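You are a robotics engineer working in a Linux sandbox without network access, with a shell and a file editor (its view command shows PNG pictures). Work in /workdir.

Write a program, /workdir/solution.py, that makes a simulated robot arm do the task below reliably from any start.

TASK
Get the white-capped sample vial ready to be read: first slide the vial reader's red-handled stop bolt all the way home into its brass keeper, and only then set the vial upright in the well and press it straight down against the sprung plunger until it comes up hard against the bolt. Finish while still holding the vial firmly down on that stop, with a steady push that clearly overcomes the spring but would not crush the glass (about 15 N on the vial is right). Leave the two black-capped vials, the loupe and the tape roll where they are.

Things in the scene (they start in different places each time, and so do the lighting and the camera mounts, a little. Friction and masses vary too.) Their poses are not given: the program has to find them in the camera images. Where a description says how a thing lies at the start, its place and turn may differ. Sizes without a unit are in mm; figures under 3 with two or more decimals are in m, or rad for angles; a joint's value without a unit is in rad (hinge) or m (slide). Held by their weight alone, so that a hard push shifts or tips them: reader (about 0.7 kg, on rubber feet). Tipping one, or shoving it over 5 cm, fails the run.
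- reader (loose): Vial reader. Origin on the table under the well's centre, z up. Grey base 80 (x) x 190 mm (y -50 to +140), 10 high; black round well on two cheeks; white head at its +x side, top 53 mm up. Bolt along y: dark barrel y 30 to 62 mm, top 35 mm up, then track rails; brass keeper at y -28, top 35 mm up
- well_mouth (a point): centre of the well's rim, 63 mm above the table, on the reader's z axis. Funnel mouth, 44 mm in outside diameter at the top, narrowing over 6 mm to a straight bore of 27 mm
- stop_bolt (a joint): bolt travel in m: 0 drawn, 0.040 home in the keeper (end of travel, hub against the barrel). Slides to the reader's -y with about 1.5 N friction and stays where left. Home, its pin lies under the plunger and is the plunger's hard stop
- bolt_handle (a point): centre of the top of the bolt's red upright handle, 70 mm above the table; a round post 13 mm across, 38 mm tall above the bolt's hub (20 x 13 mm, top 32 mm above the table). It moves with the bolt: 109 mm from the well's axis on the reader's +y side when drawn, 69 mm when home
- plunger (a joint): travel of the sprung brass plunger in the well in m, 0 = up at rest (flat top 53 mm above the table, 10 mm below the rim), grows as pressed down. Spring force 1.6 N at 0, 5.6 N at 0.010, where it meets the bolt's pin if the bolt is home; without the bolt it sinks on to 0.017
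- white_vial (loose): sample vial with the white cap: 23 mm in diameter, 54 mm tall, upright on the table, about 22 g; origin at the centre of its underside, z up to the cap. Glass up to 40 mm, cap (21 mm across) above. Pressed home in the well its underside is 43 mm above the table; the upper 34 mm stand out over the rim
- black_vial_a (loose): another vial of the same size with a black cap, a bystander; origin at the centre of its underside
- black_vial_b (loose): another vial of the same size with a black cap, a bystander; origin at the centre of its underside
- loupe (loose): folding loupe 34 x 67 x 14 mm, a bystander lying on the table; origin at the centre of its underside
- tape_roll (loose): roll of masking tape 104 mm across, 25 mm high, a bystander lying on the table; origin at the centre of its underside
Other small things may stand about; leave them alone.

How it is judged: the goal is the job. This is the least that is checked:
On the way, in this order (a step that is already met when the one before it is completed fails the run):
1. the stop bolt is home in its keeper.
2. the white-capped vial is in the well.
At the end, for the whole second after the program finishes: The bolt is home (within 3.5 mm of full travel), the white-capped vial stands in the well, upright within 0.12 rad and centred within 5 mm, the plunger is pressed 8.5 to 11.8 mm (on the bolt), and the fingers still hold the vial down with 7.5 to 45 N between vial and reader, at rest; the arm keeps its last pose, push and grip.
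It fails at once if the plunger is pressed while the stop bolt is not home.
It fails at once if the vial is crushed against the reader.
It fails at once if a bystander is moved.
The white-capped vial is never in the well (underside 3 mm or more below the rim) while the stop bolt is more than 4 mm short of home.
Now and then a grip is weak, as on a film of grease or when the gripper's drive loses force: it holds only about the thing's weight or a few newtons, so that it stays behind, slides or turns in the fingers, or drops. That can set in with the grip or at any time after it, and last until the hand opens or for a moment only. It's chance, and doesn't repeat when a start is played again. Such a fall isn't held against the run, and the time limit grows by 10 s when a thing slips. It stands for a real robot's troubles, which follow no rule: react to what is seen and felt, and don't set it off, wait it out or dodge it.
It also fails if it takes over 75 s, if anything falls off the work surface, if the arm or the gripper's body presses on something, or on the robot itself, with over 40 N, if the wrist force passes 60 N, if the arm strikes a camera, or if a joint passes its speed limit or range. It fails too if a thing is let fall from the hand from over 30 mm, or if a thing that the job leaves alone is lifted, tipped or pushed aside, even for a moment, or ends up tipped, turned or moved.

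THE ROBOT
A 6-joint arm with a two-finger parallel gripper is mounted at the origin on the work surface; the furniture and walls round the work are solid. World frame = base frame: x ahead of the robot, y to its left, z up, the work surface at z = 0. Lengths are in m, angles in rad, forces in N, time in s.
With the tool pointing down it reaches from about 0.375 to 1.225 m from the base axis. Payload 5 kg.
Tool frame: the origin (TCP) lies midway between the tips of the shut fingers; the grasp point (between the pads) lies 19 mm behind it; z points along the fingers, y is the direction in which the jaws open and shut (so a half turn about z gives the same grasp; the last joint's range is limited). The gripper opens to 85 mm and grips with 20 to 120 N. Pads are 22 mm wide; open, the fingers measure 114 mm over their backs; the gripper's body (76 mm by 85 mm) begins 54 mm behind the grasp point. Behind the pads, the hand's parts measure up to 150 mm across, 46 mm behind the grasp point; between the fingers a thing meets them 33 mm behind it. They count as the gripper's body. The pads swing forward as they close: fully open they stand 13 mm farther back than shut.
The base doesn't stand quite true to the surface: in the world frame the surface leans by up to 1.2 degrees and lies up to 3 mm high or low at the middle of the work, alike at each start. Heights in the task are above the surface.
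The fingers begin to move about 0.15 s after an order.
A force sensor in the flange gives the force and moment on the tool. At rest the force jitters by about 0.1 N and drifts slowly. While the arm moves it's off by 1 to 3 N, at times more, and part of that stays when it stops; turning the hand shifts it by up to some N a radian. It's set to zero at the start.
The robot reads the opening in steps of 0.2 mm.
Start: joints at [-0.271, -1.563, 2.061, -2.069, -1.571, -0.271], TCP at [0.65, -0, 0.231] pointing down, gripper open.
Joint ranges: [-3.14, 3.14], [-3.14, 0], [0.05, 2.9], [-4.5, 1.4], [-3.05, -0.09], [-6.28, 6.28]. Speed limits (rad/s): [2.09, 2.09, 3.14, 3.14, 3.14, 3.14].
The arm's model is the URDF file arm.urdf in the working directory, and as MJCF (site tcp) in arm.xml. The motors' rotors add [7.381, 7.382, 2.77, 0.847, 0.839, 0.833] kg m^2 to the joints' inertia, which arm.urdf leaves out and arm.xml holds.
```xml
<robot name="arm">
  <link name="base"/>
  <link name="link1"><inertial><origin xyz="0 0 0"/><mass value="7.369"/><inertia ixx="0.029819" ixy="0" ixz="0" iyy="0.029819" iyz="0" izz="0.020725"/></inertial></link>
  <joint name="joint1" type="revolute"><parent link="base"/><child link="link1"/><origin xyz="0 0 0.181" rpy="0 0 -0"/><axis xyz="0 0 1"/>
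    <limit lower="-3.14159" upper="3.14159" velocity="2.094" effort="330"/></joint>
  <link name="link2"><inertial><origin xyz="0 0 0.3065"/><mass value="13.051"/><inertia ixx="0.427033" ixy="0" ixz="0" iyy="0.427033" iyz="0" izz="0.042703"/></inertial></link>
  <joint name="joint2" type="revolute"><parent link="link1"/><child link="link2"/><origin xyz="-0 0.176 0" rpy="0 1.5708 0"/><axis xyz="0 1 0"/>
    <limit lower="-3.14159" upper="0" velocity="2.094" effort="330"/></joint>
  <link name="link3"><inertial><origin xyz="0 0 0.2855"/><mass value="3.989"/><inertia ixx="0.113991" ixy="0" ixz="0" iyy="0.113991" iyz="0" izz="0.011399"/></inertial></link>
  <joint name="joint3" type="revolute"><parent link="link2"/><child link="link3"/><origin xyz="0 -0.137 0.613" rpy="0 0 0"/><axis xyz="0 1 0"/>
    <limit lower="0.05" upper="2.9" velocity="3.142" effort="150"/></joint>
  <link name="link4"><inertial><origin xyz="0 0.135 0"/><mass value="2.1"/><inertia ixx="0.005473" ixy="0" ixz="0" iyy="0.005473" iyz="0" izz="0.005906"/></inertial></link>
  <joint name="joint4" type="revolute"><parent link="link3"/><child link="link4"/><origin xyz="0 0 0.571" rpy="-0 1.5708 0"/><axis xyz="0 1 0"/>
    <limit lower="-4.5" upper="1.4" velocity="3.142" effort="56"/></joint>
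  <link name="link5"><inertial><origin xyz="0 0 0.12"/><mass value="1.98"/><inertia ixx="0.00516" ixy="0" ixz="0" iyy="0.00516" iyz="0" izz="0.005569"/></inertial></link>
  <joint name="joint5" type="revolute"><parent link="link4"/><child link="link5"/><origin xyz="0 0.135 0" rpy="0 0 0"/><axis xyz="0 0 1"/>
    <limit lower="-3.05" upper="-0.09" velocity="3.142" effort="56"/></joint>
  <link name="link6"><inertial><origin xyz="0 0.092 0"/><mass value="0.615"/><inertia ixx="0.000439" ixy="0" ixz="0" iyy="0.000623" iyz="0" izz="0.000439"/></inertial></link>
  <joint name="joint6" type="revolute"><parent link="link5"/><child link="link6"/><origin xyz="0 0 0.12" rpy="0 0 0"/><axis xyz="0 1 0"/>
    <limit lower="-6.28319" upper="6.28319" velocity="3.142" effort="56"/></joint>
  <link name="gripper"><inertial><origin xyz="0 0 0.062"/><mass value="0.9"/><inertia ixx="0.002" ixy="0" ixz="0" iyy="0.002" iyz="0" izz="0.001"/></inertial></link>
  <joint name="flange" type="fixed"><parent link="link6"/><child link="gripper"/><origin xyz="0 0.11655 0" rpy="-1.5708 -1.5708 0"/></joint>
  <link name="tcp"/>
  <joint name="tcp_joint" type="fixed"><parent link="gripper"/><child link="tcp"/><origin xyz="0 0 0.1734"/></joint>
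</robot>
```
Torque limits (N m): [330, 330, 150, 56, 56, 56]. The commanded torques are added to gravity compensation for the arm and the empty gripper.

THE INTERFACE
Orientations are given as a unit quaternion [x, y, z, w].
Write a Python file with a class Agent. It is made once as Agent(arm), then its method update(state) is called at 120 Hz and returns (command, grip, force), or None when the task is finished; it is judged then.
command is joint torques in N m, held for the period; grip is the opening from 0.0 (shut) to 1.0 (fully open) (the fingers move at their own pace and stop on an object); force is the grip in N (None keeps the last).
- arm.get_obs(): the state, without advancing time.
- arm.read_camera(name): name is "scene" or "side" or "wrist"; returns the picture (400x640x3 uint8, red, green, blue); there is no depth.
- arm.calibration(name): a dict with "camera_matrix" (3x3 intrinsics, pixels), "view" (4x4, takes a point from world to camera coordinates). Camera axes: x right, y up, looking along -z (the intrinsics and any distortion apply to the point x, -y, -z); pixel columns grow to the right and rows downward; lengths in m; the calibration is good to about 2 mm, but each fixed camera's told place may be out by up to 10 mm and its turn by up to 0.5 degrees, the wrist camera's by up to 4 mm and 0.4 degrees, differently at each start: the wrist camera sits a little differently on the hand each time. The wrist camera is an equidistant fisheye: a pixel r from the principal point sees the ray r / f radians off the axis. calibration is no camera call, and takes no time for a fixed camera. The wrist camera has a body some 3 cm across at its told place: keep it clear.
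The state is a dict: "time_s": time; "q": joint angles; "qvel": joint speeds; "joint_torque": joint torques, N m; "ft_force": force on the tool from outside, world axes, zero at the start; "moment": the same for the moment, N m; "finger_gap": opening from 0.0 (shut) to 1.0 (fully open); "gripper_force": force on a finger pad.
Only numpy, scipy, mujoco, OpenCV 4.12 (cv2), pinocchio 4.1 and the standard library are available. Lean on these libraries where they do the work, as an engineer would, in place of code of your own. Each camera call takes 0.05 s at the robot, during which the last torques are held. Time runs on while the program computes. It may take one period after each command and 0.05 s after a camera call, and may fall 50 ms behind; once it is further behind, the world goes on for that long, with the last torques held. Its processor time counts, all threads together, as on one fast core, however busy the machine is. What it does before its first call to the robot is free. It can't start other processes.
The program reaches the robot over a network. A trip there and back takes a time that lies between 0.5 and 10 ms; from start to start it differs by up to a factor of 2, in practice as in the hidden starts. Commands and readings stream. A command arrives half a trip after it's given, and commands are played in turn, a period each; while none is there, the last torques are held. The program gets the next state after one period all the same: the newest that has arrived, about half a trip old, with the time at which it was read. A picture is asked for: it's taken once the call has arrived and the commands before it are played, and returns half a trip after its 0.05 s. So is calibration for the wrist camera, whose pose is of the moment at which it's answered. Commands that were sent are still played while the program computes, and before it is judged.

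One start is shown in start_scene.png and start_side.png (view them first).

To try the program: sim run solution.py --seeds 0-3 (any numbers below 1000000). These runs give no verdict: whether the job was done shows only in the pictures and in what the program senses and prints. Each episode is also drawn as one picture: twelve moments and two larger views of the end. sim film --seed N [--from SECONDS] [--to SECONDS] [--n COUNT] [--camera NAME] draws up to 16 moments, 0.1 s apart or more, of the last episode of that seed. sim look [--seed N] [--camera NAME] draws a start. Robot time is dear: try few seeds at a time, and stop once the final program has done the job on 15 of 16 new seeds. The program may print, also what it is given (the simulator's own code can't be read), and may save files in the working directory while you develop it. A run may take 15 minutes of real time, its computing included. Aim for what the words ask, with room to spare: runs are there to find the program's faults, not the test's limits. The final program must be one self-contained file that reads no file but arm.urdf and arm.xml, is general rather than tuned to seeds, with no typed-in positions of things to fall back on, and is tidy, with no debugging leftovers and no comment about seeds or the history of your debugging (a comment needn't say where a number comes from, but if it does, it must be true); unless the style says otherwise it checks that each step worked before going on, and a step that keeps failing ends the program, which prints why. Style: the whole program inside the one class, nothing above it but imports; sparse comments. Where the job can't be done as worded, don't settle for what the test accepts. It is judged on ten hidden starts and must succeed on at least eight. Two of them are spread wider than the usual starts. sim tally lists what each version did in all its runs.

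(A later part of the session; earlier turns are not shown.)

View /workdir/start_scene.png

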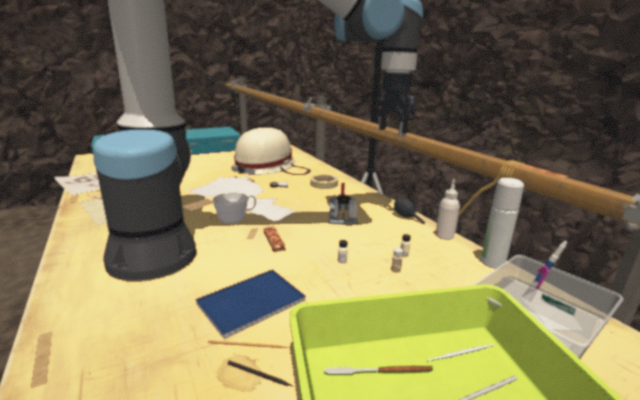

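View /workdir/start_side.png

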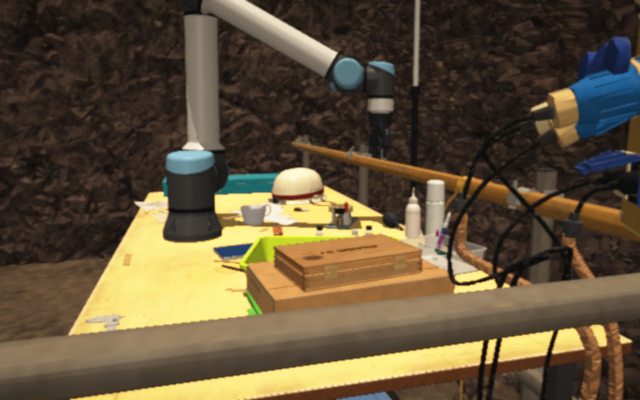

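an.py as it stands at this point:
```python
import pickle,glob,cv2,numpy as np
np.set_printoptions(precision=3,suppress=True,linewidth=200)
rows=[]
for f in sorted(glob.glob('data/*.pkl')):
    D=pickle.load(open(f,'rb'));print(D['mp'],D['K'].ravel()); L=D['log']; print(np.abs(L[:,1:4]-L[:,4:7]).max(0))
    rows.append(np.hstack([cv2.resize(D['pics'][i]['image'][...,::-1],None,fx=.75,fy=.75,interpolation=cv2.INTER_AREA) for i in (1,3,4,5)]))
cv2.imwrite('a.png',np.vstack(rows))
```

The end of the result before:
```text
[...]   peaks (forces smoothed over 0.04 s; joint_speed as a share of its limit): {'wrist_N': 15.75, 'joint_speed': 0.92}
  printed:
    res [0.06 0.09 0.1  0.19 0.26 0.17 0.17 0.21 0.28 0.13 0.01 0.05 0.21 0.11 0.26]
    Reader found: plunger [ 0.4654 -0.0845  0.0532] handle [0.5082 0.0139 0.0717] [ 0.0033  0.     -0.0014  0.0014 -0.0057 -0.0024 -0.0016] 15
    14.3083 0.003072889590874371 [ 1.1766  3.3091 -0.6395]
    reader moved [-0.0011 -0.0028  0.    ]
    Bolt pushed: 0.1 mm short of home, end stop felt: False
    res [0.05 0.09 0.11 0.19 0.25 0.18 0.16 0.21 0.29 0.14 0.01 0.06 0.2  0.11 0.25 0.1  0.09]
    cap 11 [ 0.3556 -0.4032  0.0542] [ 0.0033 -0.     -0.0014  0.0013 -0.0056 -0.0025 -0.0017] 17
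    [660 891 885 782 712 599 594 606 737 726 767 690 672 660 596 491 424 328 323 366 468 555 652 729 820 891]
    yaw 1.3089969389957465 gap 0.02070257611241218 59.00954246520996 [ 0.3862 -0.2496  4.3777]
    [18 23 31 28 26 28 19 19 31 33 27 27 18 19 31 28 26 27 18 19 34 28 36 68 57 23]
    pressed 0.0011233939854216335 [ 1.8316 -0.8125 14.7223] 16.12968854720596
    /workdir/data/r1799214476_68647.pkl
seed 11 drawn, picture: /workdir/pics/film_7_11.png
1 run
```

View /workdir/pics/film_7_11.png

```bash
cd /workdir; cat > show.py <<'E'
import pickle,glob,cv2,numpy as np,sys
np.set_printoptions(precision=1,suppress=True,linewidth=200)
f=sys.argv[1] if len(sys.argv)>1 and sys.argv[1]!='-' else sorted(glob.glob('data/*.pkl'))[-1]
D=pickle.load(open(f,'rb')); I=[]
for i,p in list(enumerate(D['pics']))[7:]:
    im=p['image'][...,::-1].copy(); cv2.putText(im,'%d t=%.1f'%(i,p['t']),(5,20),0,.6,(0,0,255),2); I.append(im)
I=I[-12:]
while len(I)%3: I.append(0*I[0])
cv2.imwrite('a.png',np.vstack([np.hstack(I[k:k+3]) for k in range(0,len(I),3)]))
L=D['log']; 
v=np.abs(np.diff(L[:,-6:],axis=0))/np.diff(L[:,0])[:,None].clip(.008); k=np.unravel_index(v.argmax(),v.shape); print('vmax',v.max(),L[k[0],0],k[1])
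for a in sys.argv[2:]:
    t0,t1,n=map(float,a.split(':'))
    for r in L[(L[:,0]>t0)&(L[:,0]<t1)][::int(n)]: print('%.2f'%r[0],r[1:4]*1e3,(r[1:4]-r[4:7])*1e3,r[10:13],'gap %.1f pad %.1f push %.1f'%(r[13]*1e3,r[14],r[15]))
E
python show.py - 11:14.6:8 20.5:24:10 25:31:10
```

View /workdir/a.png

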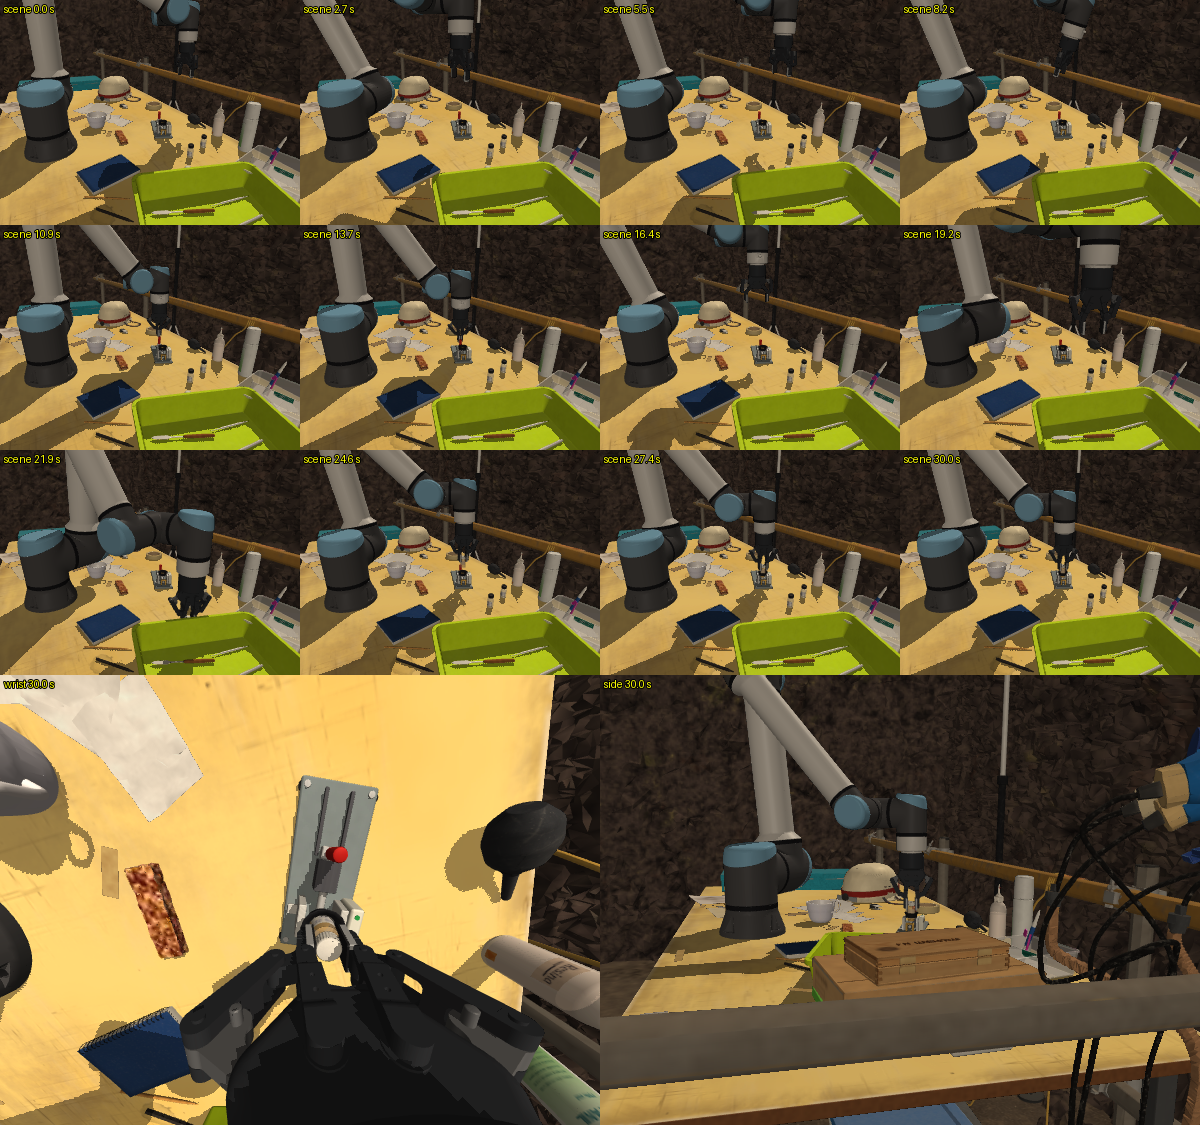

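```text
vmax 2.9071529919768753 16.975 5
11.01 [518.4  37.4  55.6] [0. 0. 0.] [-1.3  1.7 -0.1] gap 0.0 pad 0.0 push 0.0
11.07 [518.4  37.4  51.7] [-0.  0. -0.] [-0.7  1.3  0.4] gap 0.0 pad 0.0 push 0.0
11.14 [518.4  37.3  49.9] [-0.  0. -0.] [-1.1  1.9 -0.5] gap 0.0 pad 0.0 push 0.0
11.21 [518.4  37.3  49.7] [-0. -0.  0.] [-1.   1.7  0.1] gap 0.0 pad 0.0 push 0.0
11.28 [518.4  37.3  49.7] [ 0. -0. -0.] [-0.8  1.7  0.3] gap 0.0 pad 0.0 push 0.0
11.34 [518.4  37.3  49.7] [ 0. -0. -0.] [-1.1  1.7  0.2] gap 0.0 pad 0.0 push 0.0
11.41 [518.4  37.3  49.7] [0. 0. 0.] [-0.7  1.7  0.3] gap 0.0 pad 0.0 push 0.0
11.47 [518.4  37.3  49.7] [ 0.  0. -0.] [-0.7  1.7  0.3] gap 0.0 pad 0.0 push 0.0
11.54 [518.4  37.3  49.7] [-0.   0.  -0.1] [-0.8  1.8  0.1] gap 0.0 pad 0.0 push 0.0
11.61 [518.3  37.   49.7] [ 0.  0. -0.] [-0.6  1.9 -0.1] gap 0.0 pad 0.0 push 0.0
11.68 [518.   36.4  49.7] [ 0. -0. -0.] [-0.5  2.1 -0.1] gap 0.0 pad 0.0 push 0.0
11.74 [517.6  35.4  49.7] [-0. -0. -0.] [-0.2  1.9 -0.1] gap 0.0 pad 0.0 push 0.0
11.81 [516.9  33.8  49.7] [-0. -0.  0.] [-0.3  2.3  1.2] gap 0.0 pad 0.0 push 0.0
11.88 [516.   31.8  49.7] [-0. -0. -0.] [-0.5  1.8  0.4] gap 0.0 pad 0.0 push 0.0
11.94 [515.   29.4  49.7] [0.  0.1 0. ] [0.5 4.1 0.5] gap 0.0 pad 0.9 push 0.0
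12.01 [513.8  26.7  49.7] [0.1 0.3 0. ] [0.4 4.  0.9] gap 0.0 pad 0.8 push 0.0
12.07 [512.4  23.6  49.7] [0.1 0.3 0. ] [0.8 4.2 0.2] gap 0.0 pad 0.9 push 0.0
12.14 [511.   20.2  49.7] [0.1 0.3 0. ] [0.7 3.4 0.5] gap 0.0 pad 0.9 push 0.0
12.21 [509.4  16.7  49.7] [ 0.1  0.2 -0. ] [ 0.3  3.1 -0.1] gap 0.0 pad 0.9 push 0.0
12.28 [507.9  13.3  49.7] [0.1 0.1 0. ] [ 0.2  3.2 -0.9] gap 0.0 pad 0.9 push 0.0
12.34 [506.5  10.   49.7] [ 0.   0.1 -0. ] [ 0.3  2.8 -0.9] gap 0.0 pad 0.8 push 0.0
12.41 [505.2   7.   49.7] [ 0.  0. -0.] [0.8 3.5 0. ] gap 0.0 pad 0.8 push 0.0
12.47 [504.1   4.4  49.7] [-0.  0. -0.] [ 0.4  3.6 -0.9] gap 0.0 pad 0.8 push 0.0
12.54 [503.1   2.3  49.7] [-0.  0. -0.] [ 0.2  2.9 -0.9] gap 0.0 pad 0.8 push 0.0
12.61 [502.4   0.7  49.7] [-0.  0. -0.] [ 0.9  2.9 -1.3] gap 0.0 pad 0.8 push 0.0
12.68 [501.9  -0.5  49.7] [-0. -0. -0.] [ 0.5  2.8 -2.1] gap 0.0 pad 0.8 push 0.0
12.74 [501.6  -1.2  49.7] [-0. -0. -0.] [ 0.9  2.8 -1.7] gap 0.0 pad 0.8 push 0.0
12.81 [501.5  -1.5  49.7] [-0. -0. -0.] [ 0.4  2.9 -1.7] gap 0.0 pad 0.7 push 0.0
12.88 [501.5  -1.6  49.7] [-0. -0. -0.] [ 0.5  3.  -1.5] gap 0.0 pad 0.7 push 0.0
12.94 [501.4  -1.7  49.7] [ 0.   0.1 -0. ] [ 0.4  3.3 -1.6] gap 0.0 pad 0.8 push 0.0
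13.01 [501.2  -2.1  49.7] [-0.  0. -0.] [ 0.6  3.4 -1. ] gap 0.0 pad 0.8 push 0.0
13.07 [501.1  -2.4  49.7] [-0. -0. -0.] [ 0.5  3.5 -1.8] gap 0.0 pad 0.8 push 0.0
13.14 [500.9  -2.7  49.7] [-0. -0. -0.] [ 0.5  3.5 -1.2] gap 0.0 pad 0.8 push 0.0
13.21 [500.8  -3.1  49.7] [-0. -0. -0.] [ 0.3  3.4 -1.2] gap 0.0 pad 0.8 push 0.0
13.28 [500.7  -3.4  49.7] [-0. -0. -0.] [ 0.2  3.4 -1.3] gap 0.0 pad 0.8 push 0.0
13.34 [500.5  -3.6  49.7] [-0. -0. -0.] [ 0.3  3.4 -1.5] gap 0.0 pad 0.8 push 0.0
13.41 [500.5  -3.9  49.7] [-0.  0. -0.] [ 0.4  3.5 -1.6] gap 0.0 pad 0.8 push 0.0
13.47 [500.3  -4.2  49.7] [-0. -0. -0.] [ 0.4  3.6 -1.6] gap 0.0 pad 0.8 push 0.0
13.54 [500.2  -4.5  49.7] [-0. -0. -0.] [ 0.5  3.6 -1.1] gap 0.0 pad 0.8 push 0.0
13.61 [500.   -4.8  49.7] [-0. -0. -0.] [-0.4  3.4 -1.6] gap 0.0 pad 0.8 push 0.0
13.68 [499.9  -5.1  49.7] [-0.  0.  0.] [ 0.1  3.3 -1.6] gap 0.0 pad 0.8 push 0.0
13.74 [499.8  -5.4  49.7] [0.  0.1 0. ] [ 0.4  3.9 -1.4] gap 0.0 pad 1.2 push 0.0
13.81 [499.7  -5.6  49.7] [ 0.   0.2 -0. ] [ 0.2  4.7 -1. ] gap 0.0 pad 1.5 push 0.0
13.88 [499.6  -5.8  49.7] [ 0.1  0.2 -0. ] [ 0.6  4.8 -1.3] gap 0.0 pad 1.5 push 0.0
13.94 [499.4  -6.2  49.7] [0.  0.2 0. ] [ 0.4  4.7 -1.4] gap 0.0 pad 1.4 push 0.0
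14.01 [499.2  -6.6  49.7] [-0.   0.1  0. ] [ 0.2  4.9 -1.1] gap 0.0 pad 1.4 push 0.0
14.07 [499.1  -6.9  49.7] [-0.   0.1 -0. ] [ 0.5  4.5 -0.3] gap 0.0 pad 1.4 push 0.0
14.14 [499.   -7.2  49.7] [ 0.   0.1 -0. ] [ 0.4  4.8 -0.5] gap 0.0 pad 1.5 push 0.0
14.21 [498.9  -7.5  49.7] [ 0.   0.1 -0. ] [ 0.3  4.8 -0.7] gap 0.0 pad 1.4 push 0.0
14.28 [498.7  -7.9  49.7] [-0.  0. -0.] [ 0.5  4.9 -0.3] gap 0.0 pad 1.4 push 0.0
14.34 [498.7  -8.   49.7] [-0.1 -0.2 -0. ] [-1.4  2.4 -0.3] gap 0.0 pad 0.3 push 0.0
14.41 [499.8  -5.7  49.8] [-0.1 -0.4  0. ] [-1.4  1.5  0.5] gap 0.0 pad 0.0 push 0.0
14.47 [501.   -3.2  49.8] [-0.  -0.4  0.1] [-0.5  3.   0.8] gap 0.0 pad 0.0 push 0.0
14.54 [501.   -3.   49.8] [-0.1 -0.5  0. ] [-0.9  0.9 -0.8] gap 0.0 pad 0.0 push 0.0
20.51 [ 355.6 -403.2   84. ] [ 0.  0. -0.] [1.2 0.4 1.3] gap 47.9 pad 0.0 push 0.0
20.59 [ 355.5 -403.2   79.9] [-0.   0.  -0.1] [1.4 0.7 0.7] gap 47.9 pad 0.0 push 0.0
20.68 [ 355.6 -403.1   73.5] [ 0.   0.  -0.1] [0.9 0.9 0.9] gap 47.9 pad 0.0 push 0.0
20.76 [ 355.6 -403.1   65.3] [ 0.   0.  -0.1] [1.4 0.7 0.7] gap 47.9 pad 0.0 push 0.0
20.84 [ 355.5 -403.1   56.2] [-0.  0. -0.] [1.1 0.1 0.9] gap 47.9 pad 0.0 push 0.0
20.93 [ 355.5 -403.2   47. ] [-0. -0.  0.] [0.6 1.  0.3] gap 47.9 pad 0.0 push 0.0
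21.01 [ 355.5 -403.2   38.8] [-0. -0. -0.] [1.3 0.6 0.1] gap 47.9 pad 0.0 push 0.0
21.09 [ 355.5 -403.2   32.4] [-0. -0.  0.] [1.  1.  0.2] gap 47.9 pad 0.0 push 0.0
21.18 [ 355.6 -403.2   28.3] [ 0. -0.  0.] [2.  0.4 0.7] gap 47.9 pad 0.0 push 0.0
21.26 [ 355.6 -403.2   26.5] [ 0. -0.  0.] [2.4 0.6 1.1] gap 47.9 pad 0.0 push 0.0
21.34 [ 355.6 -403.2   26.2] [ 0.  0. -0.] [1.7 0.6 0.9] gap 47.9 pad 0.0 push 0.0
21.43 [ 355.6 -403.2   26.2] [ 0. -0. -0.] [2.  0.6 0.9] gap 47.9 pad 0.0 push 0.0
21.51 [ 355.5 -403.1   26.1] [-0.  0. -0.] [1.7 0.5 0.8] gap 47.5 pad 0.0 push 0.0
21.59 [ 355.5 -403.1   26.1] [-0.  0. -0.] [1.5 0.4 0.6] gap 36.0 pad 0.0 push 0.0
21.68 [ 355.6 -403.2   26.1] [ 0.  0. -0.] [1.5 0.5 0.6] gap 23.6 pad 0.0 push 0.0
21.76 [ 355.7 -403.5   26.4] [ 0.1 -0.3  0.3] [1.7 0.9 2.5] gap 20.7 pad 58.8 push 0.0
21.84 [ 355.7 -403.5   26.4] [ 0.1 -0.4  0.3] [1.5 0.7 3.6] gap 20.7 pad 58.9 push 0.0
21.93 [ 355.7 -403.5   26.4] [ 0.1 -0.3  0.3] [1.9 0.8 4. ] gap 20.7 pad 58.9 push 0.0
22.01 [ 355.7 -403.5   26.4] [ 0.1 -0.3  0.2] [1.5 0.6 4.1] gap 20.7 pad 58.9 push 0.0
22.09 [ 355.7 -403.5   26.4] [ 0.1 -0.3  0.2] [1.7 0.5 5.3] gap 20.7 pad 59.0 push 0.0
22.18 [ 355.7 -403.5   26.4] [ 0.1 -0.3  0.2] [1.8 0.4 5.4] gap 20.7 pad 59.0 push 0.0
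22.31 [ 355.5 -403.1   33.8] [-0.   0.1 -1.8] [1.9 0.6 1.1] gap 20.7 pad 58.7 push 0.0
22.39 [ 355.4 -402.6   41.2] [-0.2  0.5  0. ] [1.6 0.1 1.9] gap 20.7 pad 58.7 push 0.0
22.48 [ 355.3 -402.6   41.4] [-0.3  0.6  0.2] [ 1.9  0.7 -0.1] gap 20.7 pad 58.7 push 0.0
22.61 [ 355.4 -402.9   41.5] [-0.1  0.3 -0.8] [ 1.6  0.5 -0.2] gap 20.7 pad 58.7 push 0.0
22.69 [ 355.5 -403.    51.7] [-0.1  0.2 -0.6] [ 1.4 -0.3 -4. ] gap 20.7 pad 58.7 push 0.0
22.77 [ 355.5 -403.2   73.2] [-0.  -0.   0.6] [ 1.3 -0.5 -1.5] gap 20.7 pad 58.7 push 0.0
22.86 [ 355.6 -403.3   95.7] [ 0.1 -0.1  0.7] [ 1.7 -0.5  1.5] gap 20.7 pad 58.7 push 0.0
22.94 [ 355.6 -403.2  110. ] [ 0.  -0.1  0.4] [1.5 0.6 3.5] gap 20.7 pad 58.7 push 0.0
23.02 [ 355.5 -403.   113.2] [-0.   0.2  0. ] [0.7 0.5 0.4] gap 20.7 pad 58.7 push 0.0
23.11 [ 355.6 -402.7  113.3] [-0.1  0.1  0. ] [ 1.3 -0.5 -0.4] gap 20.7 pad 58.7 push 0.0
23.19 [ 356.8 -399.4  113.4] [-0.1  0.   0.1] [ 0.8 -1.5  0.1] gap 20.7 pad 58.7 push 0.0
23.27 [ 359.9 -390.4  113.4] [-0.   0.   0.1] [ 0.8 -2.1 -0. ] gap 20.7 pad 58.7 push 0.0
23.36 [ 365.3 -374.7  113.3] [-0.   0.   0.1] [ 1.4 -0.8  0.5] gap 20.7 pad 58.7 push 0.0
23.44 [ 373.2 -352.   113.3] [-0.  -0.1  0.1] [ 1.4 -0.4  0.5] gap 20.7 pad 58.7 push 0.0
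23.52 [ 383.1 -323.2  113.3] [-0.  -0.1  0.1] [ 0.5  0.8 -1. ] gap 20.7 pad 58.7 push 0.0
23.61 [ 394.8 -289.7  113.4] [ 0.1 -0.1  0.1] [0.2 0.9 0.2] gap 20.7 pad 58.7 push 0.0
23.69 [ 407.2 -253.4  113.3] [ 0.1 -0.2  0.1] [ 0.3  0.  -0.3] gap 20.7 pad 58.7 push 0.0
23.77 [ 419.9 -216.6  113.3] [ 0.  -0.1  0.1] [ 1.1  0.8 -0.6] gap 20.7 pad 58.7 push 0.0
23.86 [ 431.9 -181.7  113.3] [ 0.  -0.1  0. ] [1.1 2.6 0.5] gap 20.7 pad 58.7 push 0.0
23.94 [ 442.6 -150.5  113.3] [-0. -0.  0.] [2.4 2.  0.4] gap 20.7 pad 58.7 push 0.0
25.01 [464.4 -87.4  93.1] [ 0.  -0.  -0.1] [ 1.6 -0.1 -0.3] gap 20.7 pad 58.7 push 0.0
25.09 [464.3 -87.3  93.1] [ 0.   0.  -0.1] [ 1.8 -0.2 -0.4] gap 20.7 pad 58.7 push 0.0
25.18 [464.4 -87.4  93. ] [0.  0.  0.2] [ 1.9 -0.7 -0.4] gap 20.7 pad 58.7 push 0.0
25.26 [464.3 -87.3  91.8] [-0.  0.  0.] [ 1.7 -0.2 -0. ] gap 20.7 pad 58.7 push 0.0
25.34 [464.3 -87.3  90.7] [-0.  0. -0.] [ 1.3 -0.7 -0.1] gap 20.7 pad 58.7 push 0.0
25.43 [464.3 -87.4  89.7] [-0.  0. -0.] [ 1.4 -0.6  0.2] gap 20.7 pad 58.7 push 0.0
25.51 [464.3 -87.4  88.7] [-0. -0. -0.] [ 1.2 -0.7  0.3] gap 20.7 pad 58.7 push 0.0
25.59 [464.3 -87.3  87.7] [-0.1  0.  -0.1] [1.1 0.  0.8] gap 20.7 pad 58.7 push 0.0
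25.68 [464.3 -87.4  86.7] [-0.  0. -0.] [1.6 0.4 1.1] gap 20.7 pad 58.7 push 0.0
25.76 [464.3 -87.4  85.7] [ 0. -0. -0.] [1.4 0.5 1.3] gap 20.7 pad 58.7 push 0.0
25.84 [464.3 -87.4  84.7] [ 0.   0.  -0.1] [1.5 0.1 1. ] gap 20.7 pad 58.7 push 0.0
25.93 [464.3 -87.4  83.7] [-0.   0.  -0.1] [1.9 0.3 0.9] gap 20.7 pad 58.7 push 0.0
26.01 [464.3 -87.3  82.7] [ 0.   0.  -0.1] [ 1.6 -0.2  0.4] gap 20.7 pad 58.7 push 0.0
26.09 [464.3 -87.4  81.7] [ 0.  0. -0.] [1.2 0.5 1.2] gap 20.7 pad 58.7 push 0.0
26.18 [464.4 -87.4  80.8] [ 0.1 -0.   0. ] [0.8 0.3 2.7] gap 20.7 pad 58.8 push 0.0
26.26 [464.5 -87.5  79.8] [ 0.1 -0.1  0.1] [ 0.2 -0.1  2.5] gap 20.7 pad 58.8 push 0.0
26.34 [464.5 -87.5  78.9] [ 0.2 -0.1  0.2] [0.6 0.1 2.7] gap 20.7 pad 58.8 push 0.0
26.43 [464.6 -87.5  78. ] [ 0.2 -0.1  0.2] [0.6 0.4 2.9] gap 20.7 pad 58.9 push 0.0
26.51 [464.6 -87.5  77. ] [ 0.3 -0.2  0.2] [0.8 0.6 3.4] gap 20.7 pad 58.9 push 0.0
26.59 [464.6 -87.6  76. ] [ 0.3 -0.2  0.3] [0.6 0.6 3.6] gap 20.7 pad 59.0 push 0.0
26.68 [464.7 -87.6  75.1] [ 0.4 -0.2  0.3] [0.5 0.3 4. ] gap 20.7 pad 59.0 push 0.0
26.76 [464.7 -87.6  74.1] [ 0.4 -0.3  0.4] [1.1 0.8 4.4] gap 20.7 pad 59.1 push 0.0
26.84 [464.7 -87.6  73.1] [ 0.4 -0.3  0.4] [0.8 0.8 5. ] gap 20.7 pad 59.1 push 0.0
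26.93 [464.7 -87.7  72.1] [ 0.4 -0.3  0.4] [0.7 0.8 4.9] gap 20.7 pad 59.2 push 0.0
27.01 [464.8 -87.7  71.2] [ 0.5 -0.3  0.5] [0.9 1.  5.7] gap 20.7 pad 59.3 push 0.0
27.09 [465.1 -87.9  70.7] [ 0.7 -0.5  0.4] [ 0.1  1.  10.7] gap 20.7 pad 59.8 push 0.9
27.18 [465.1 -87.8  70.9] [ 0.8 -0.5  0.6] [1.2 0.7 8.3] gap 20.7 pad 59.7 push 2.7
27.26 [465.  -87.8  70.8] [ 0.7 -0.5  0.6] [2.  0.4 8.9] gap 20.7 pad 59.6 push 4.7
27.34 [465.  -87.8  70.8] [ 0.7 -0.4  0.5] [2.2 0.3 9.7] gap 20.7 pad 59.7 push 6.5
27.43 [465.  -87.8  70.7] [ 0.7 -0.4  0.5] [ 2.6 -0.4 10.3] gap 20.7 pad 59.7 push 8.1
27.51 [464.9 -87.8  70.7] [ 0.6 -0.4  0.4] [ 3.  -0.4 11. ] gap 20.7 pad 59.8 push 9.5
27.59 [464.9 -87.7  70.6] [ 0.6 -0.4  0.4] [ 3.3 -1.1 11.4] gap 20.7 pad 59.9 push 10.7
27.68 [464.9 -87.7  70.6] [ 0.6 -0.4  0.3] [ 3.5 -1.1 11.7] gap 20.7 pad 59.9 push 11.8
27.76 [464.9 -87.7  70.6] [ 0.5 -0.3  0.3] [ 3.7 -1.1 12.3] gap 20.7 pad 59.9 push 12.8
27.84 [464.8 -87.7  70.5] [ 0.5 -0.3  0.2] [ 3.4 -1.3 12.8] gap 20.7 pad 60.0 push 13.6
27.93 [464.8 -87.7  70.5] [ 0.5 -0.3  0.2] [ 3.7 -0.9 12.9] gap 20.7 pad 60.0 push 14.3
28.01 [464.8 -87.7  70.4] [ 0.5 -0.3  0.2] [ 4.  -1.  13.5] gap 20.7 pad 60.1 push 14.8
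28.09 [464.8 -87.7  70.4] [ 0.4 -0.3  0.2] [ 3.8 -0.8 13.8] gap 20.7 pad 60.1 push 15.2
28.18 [464.8 -87.6  70.4] [ 0.4 -0.3  0.2] [ 3.8 -1.  13.9] gap 20.7 pad 60.1 push 15.5
28.26 [464.7 -87.6  70.4] [ 0.4 -0.3  0.2] [ 3.8 -1.1 14.2] gap 20.7 pad 60.1 push 15.7
28.34 [464.7 -87.6  70.4] [ 0.4 -0.3  0.1] [ 3.7 -1.1 14.3] gap 20.7 pad 60.1 push 15.9
28.43 [464.7 -87.6  70.4] [ 0.4 -0.3  0.1] [ 3.6 -1.  14.2] gap 20.7 pad 60.1 push 16.0
28.51 [464.7 -87.6  70.4] [ 0.4 -0.3  0.1] [ 3.4 -0.9 14.3] gap 20.7 pad 60.1 push 16.1
28.59 [464.7 -87.6  70.4] [ 0.4 -0.3  0.1] [ 3.1 -0.8 14.5] gap 20.7 pad 60.1 push 16.1
28.68 [464.7 -87.6  70.4] [ 0.4 -0.3  0.1] [ 3.5 -0.8 14.3] gap 20.7 pad 60.1 push 16.1
```

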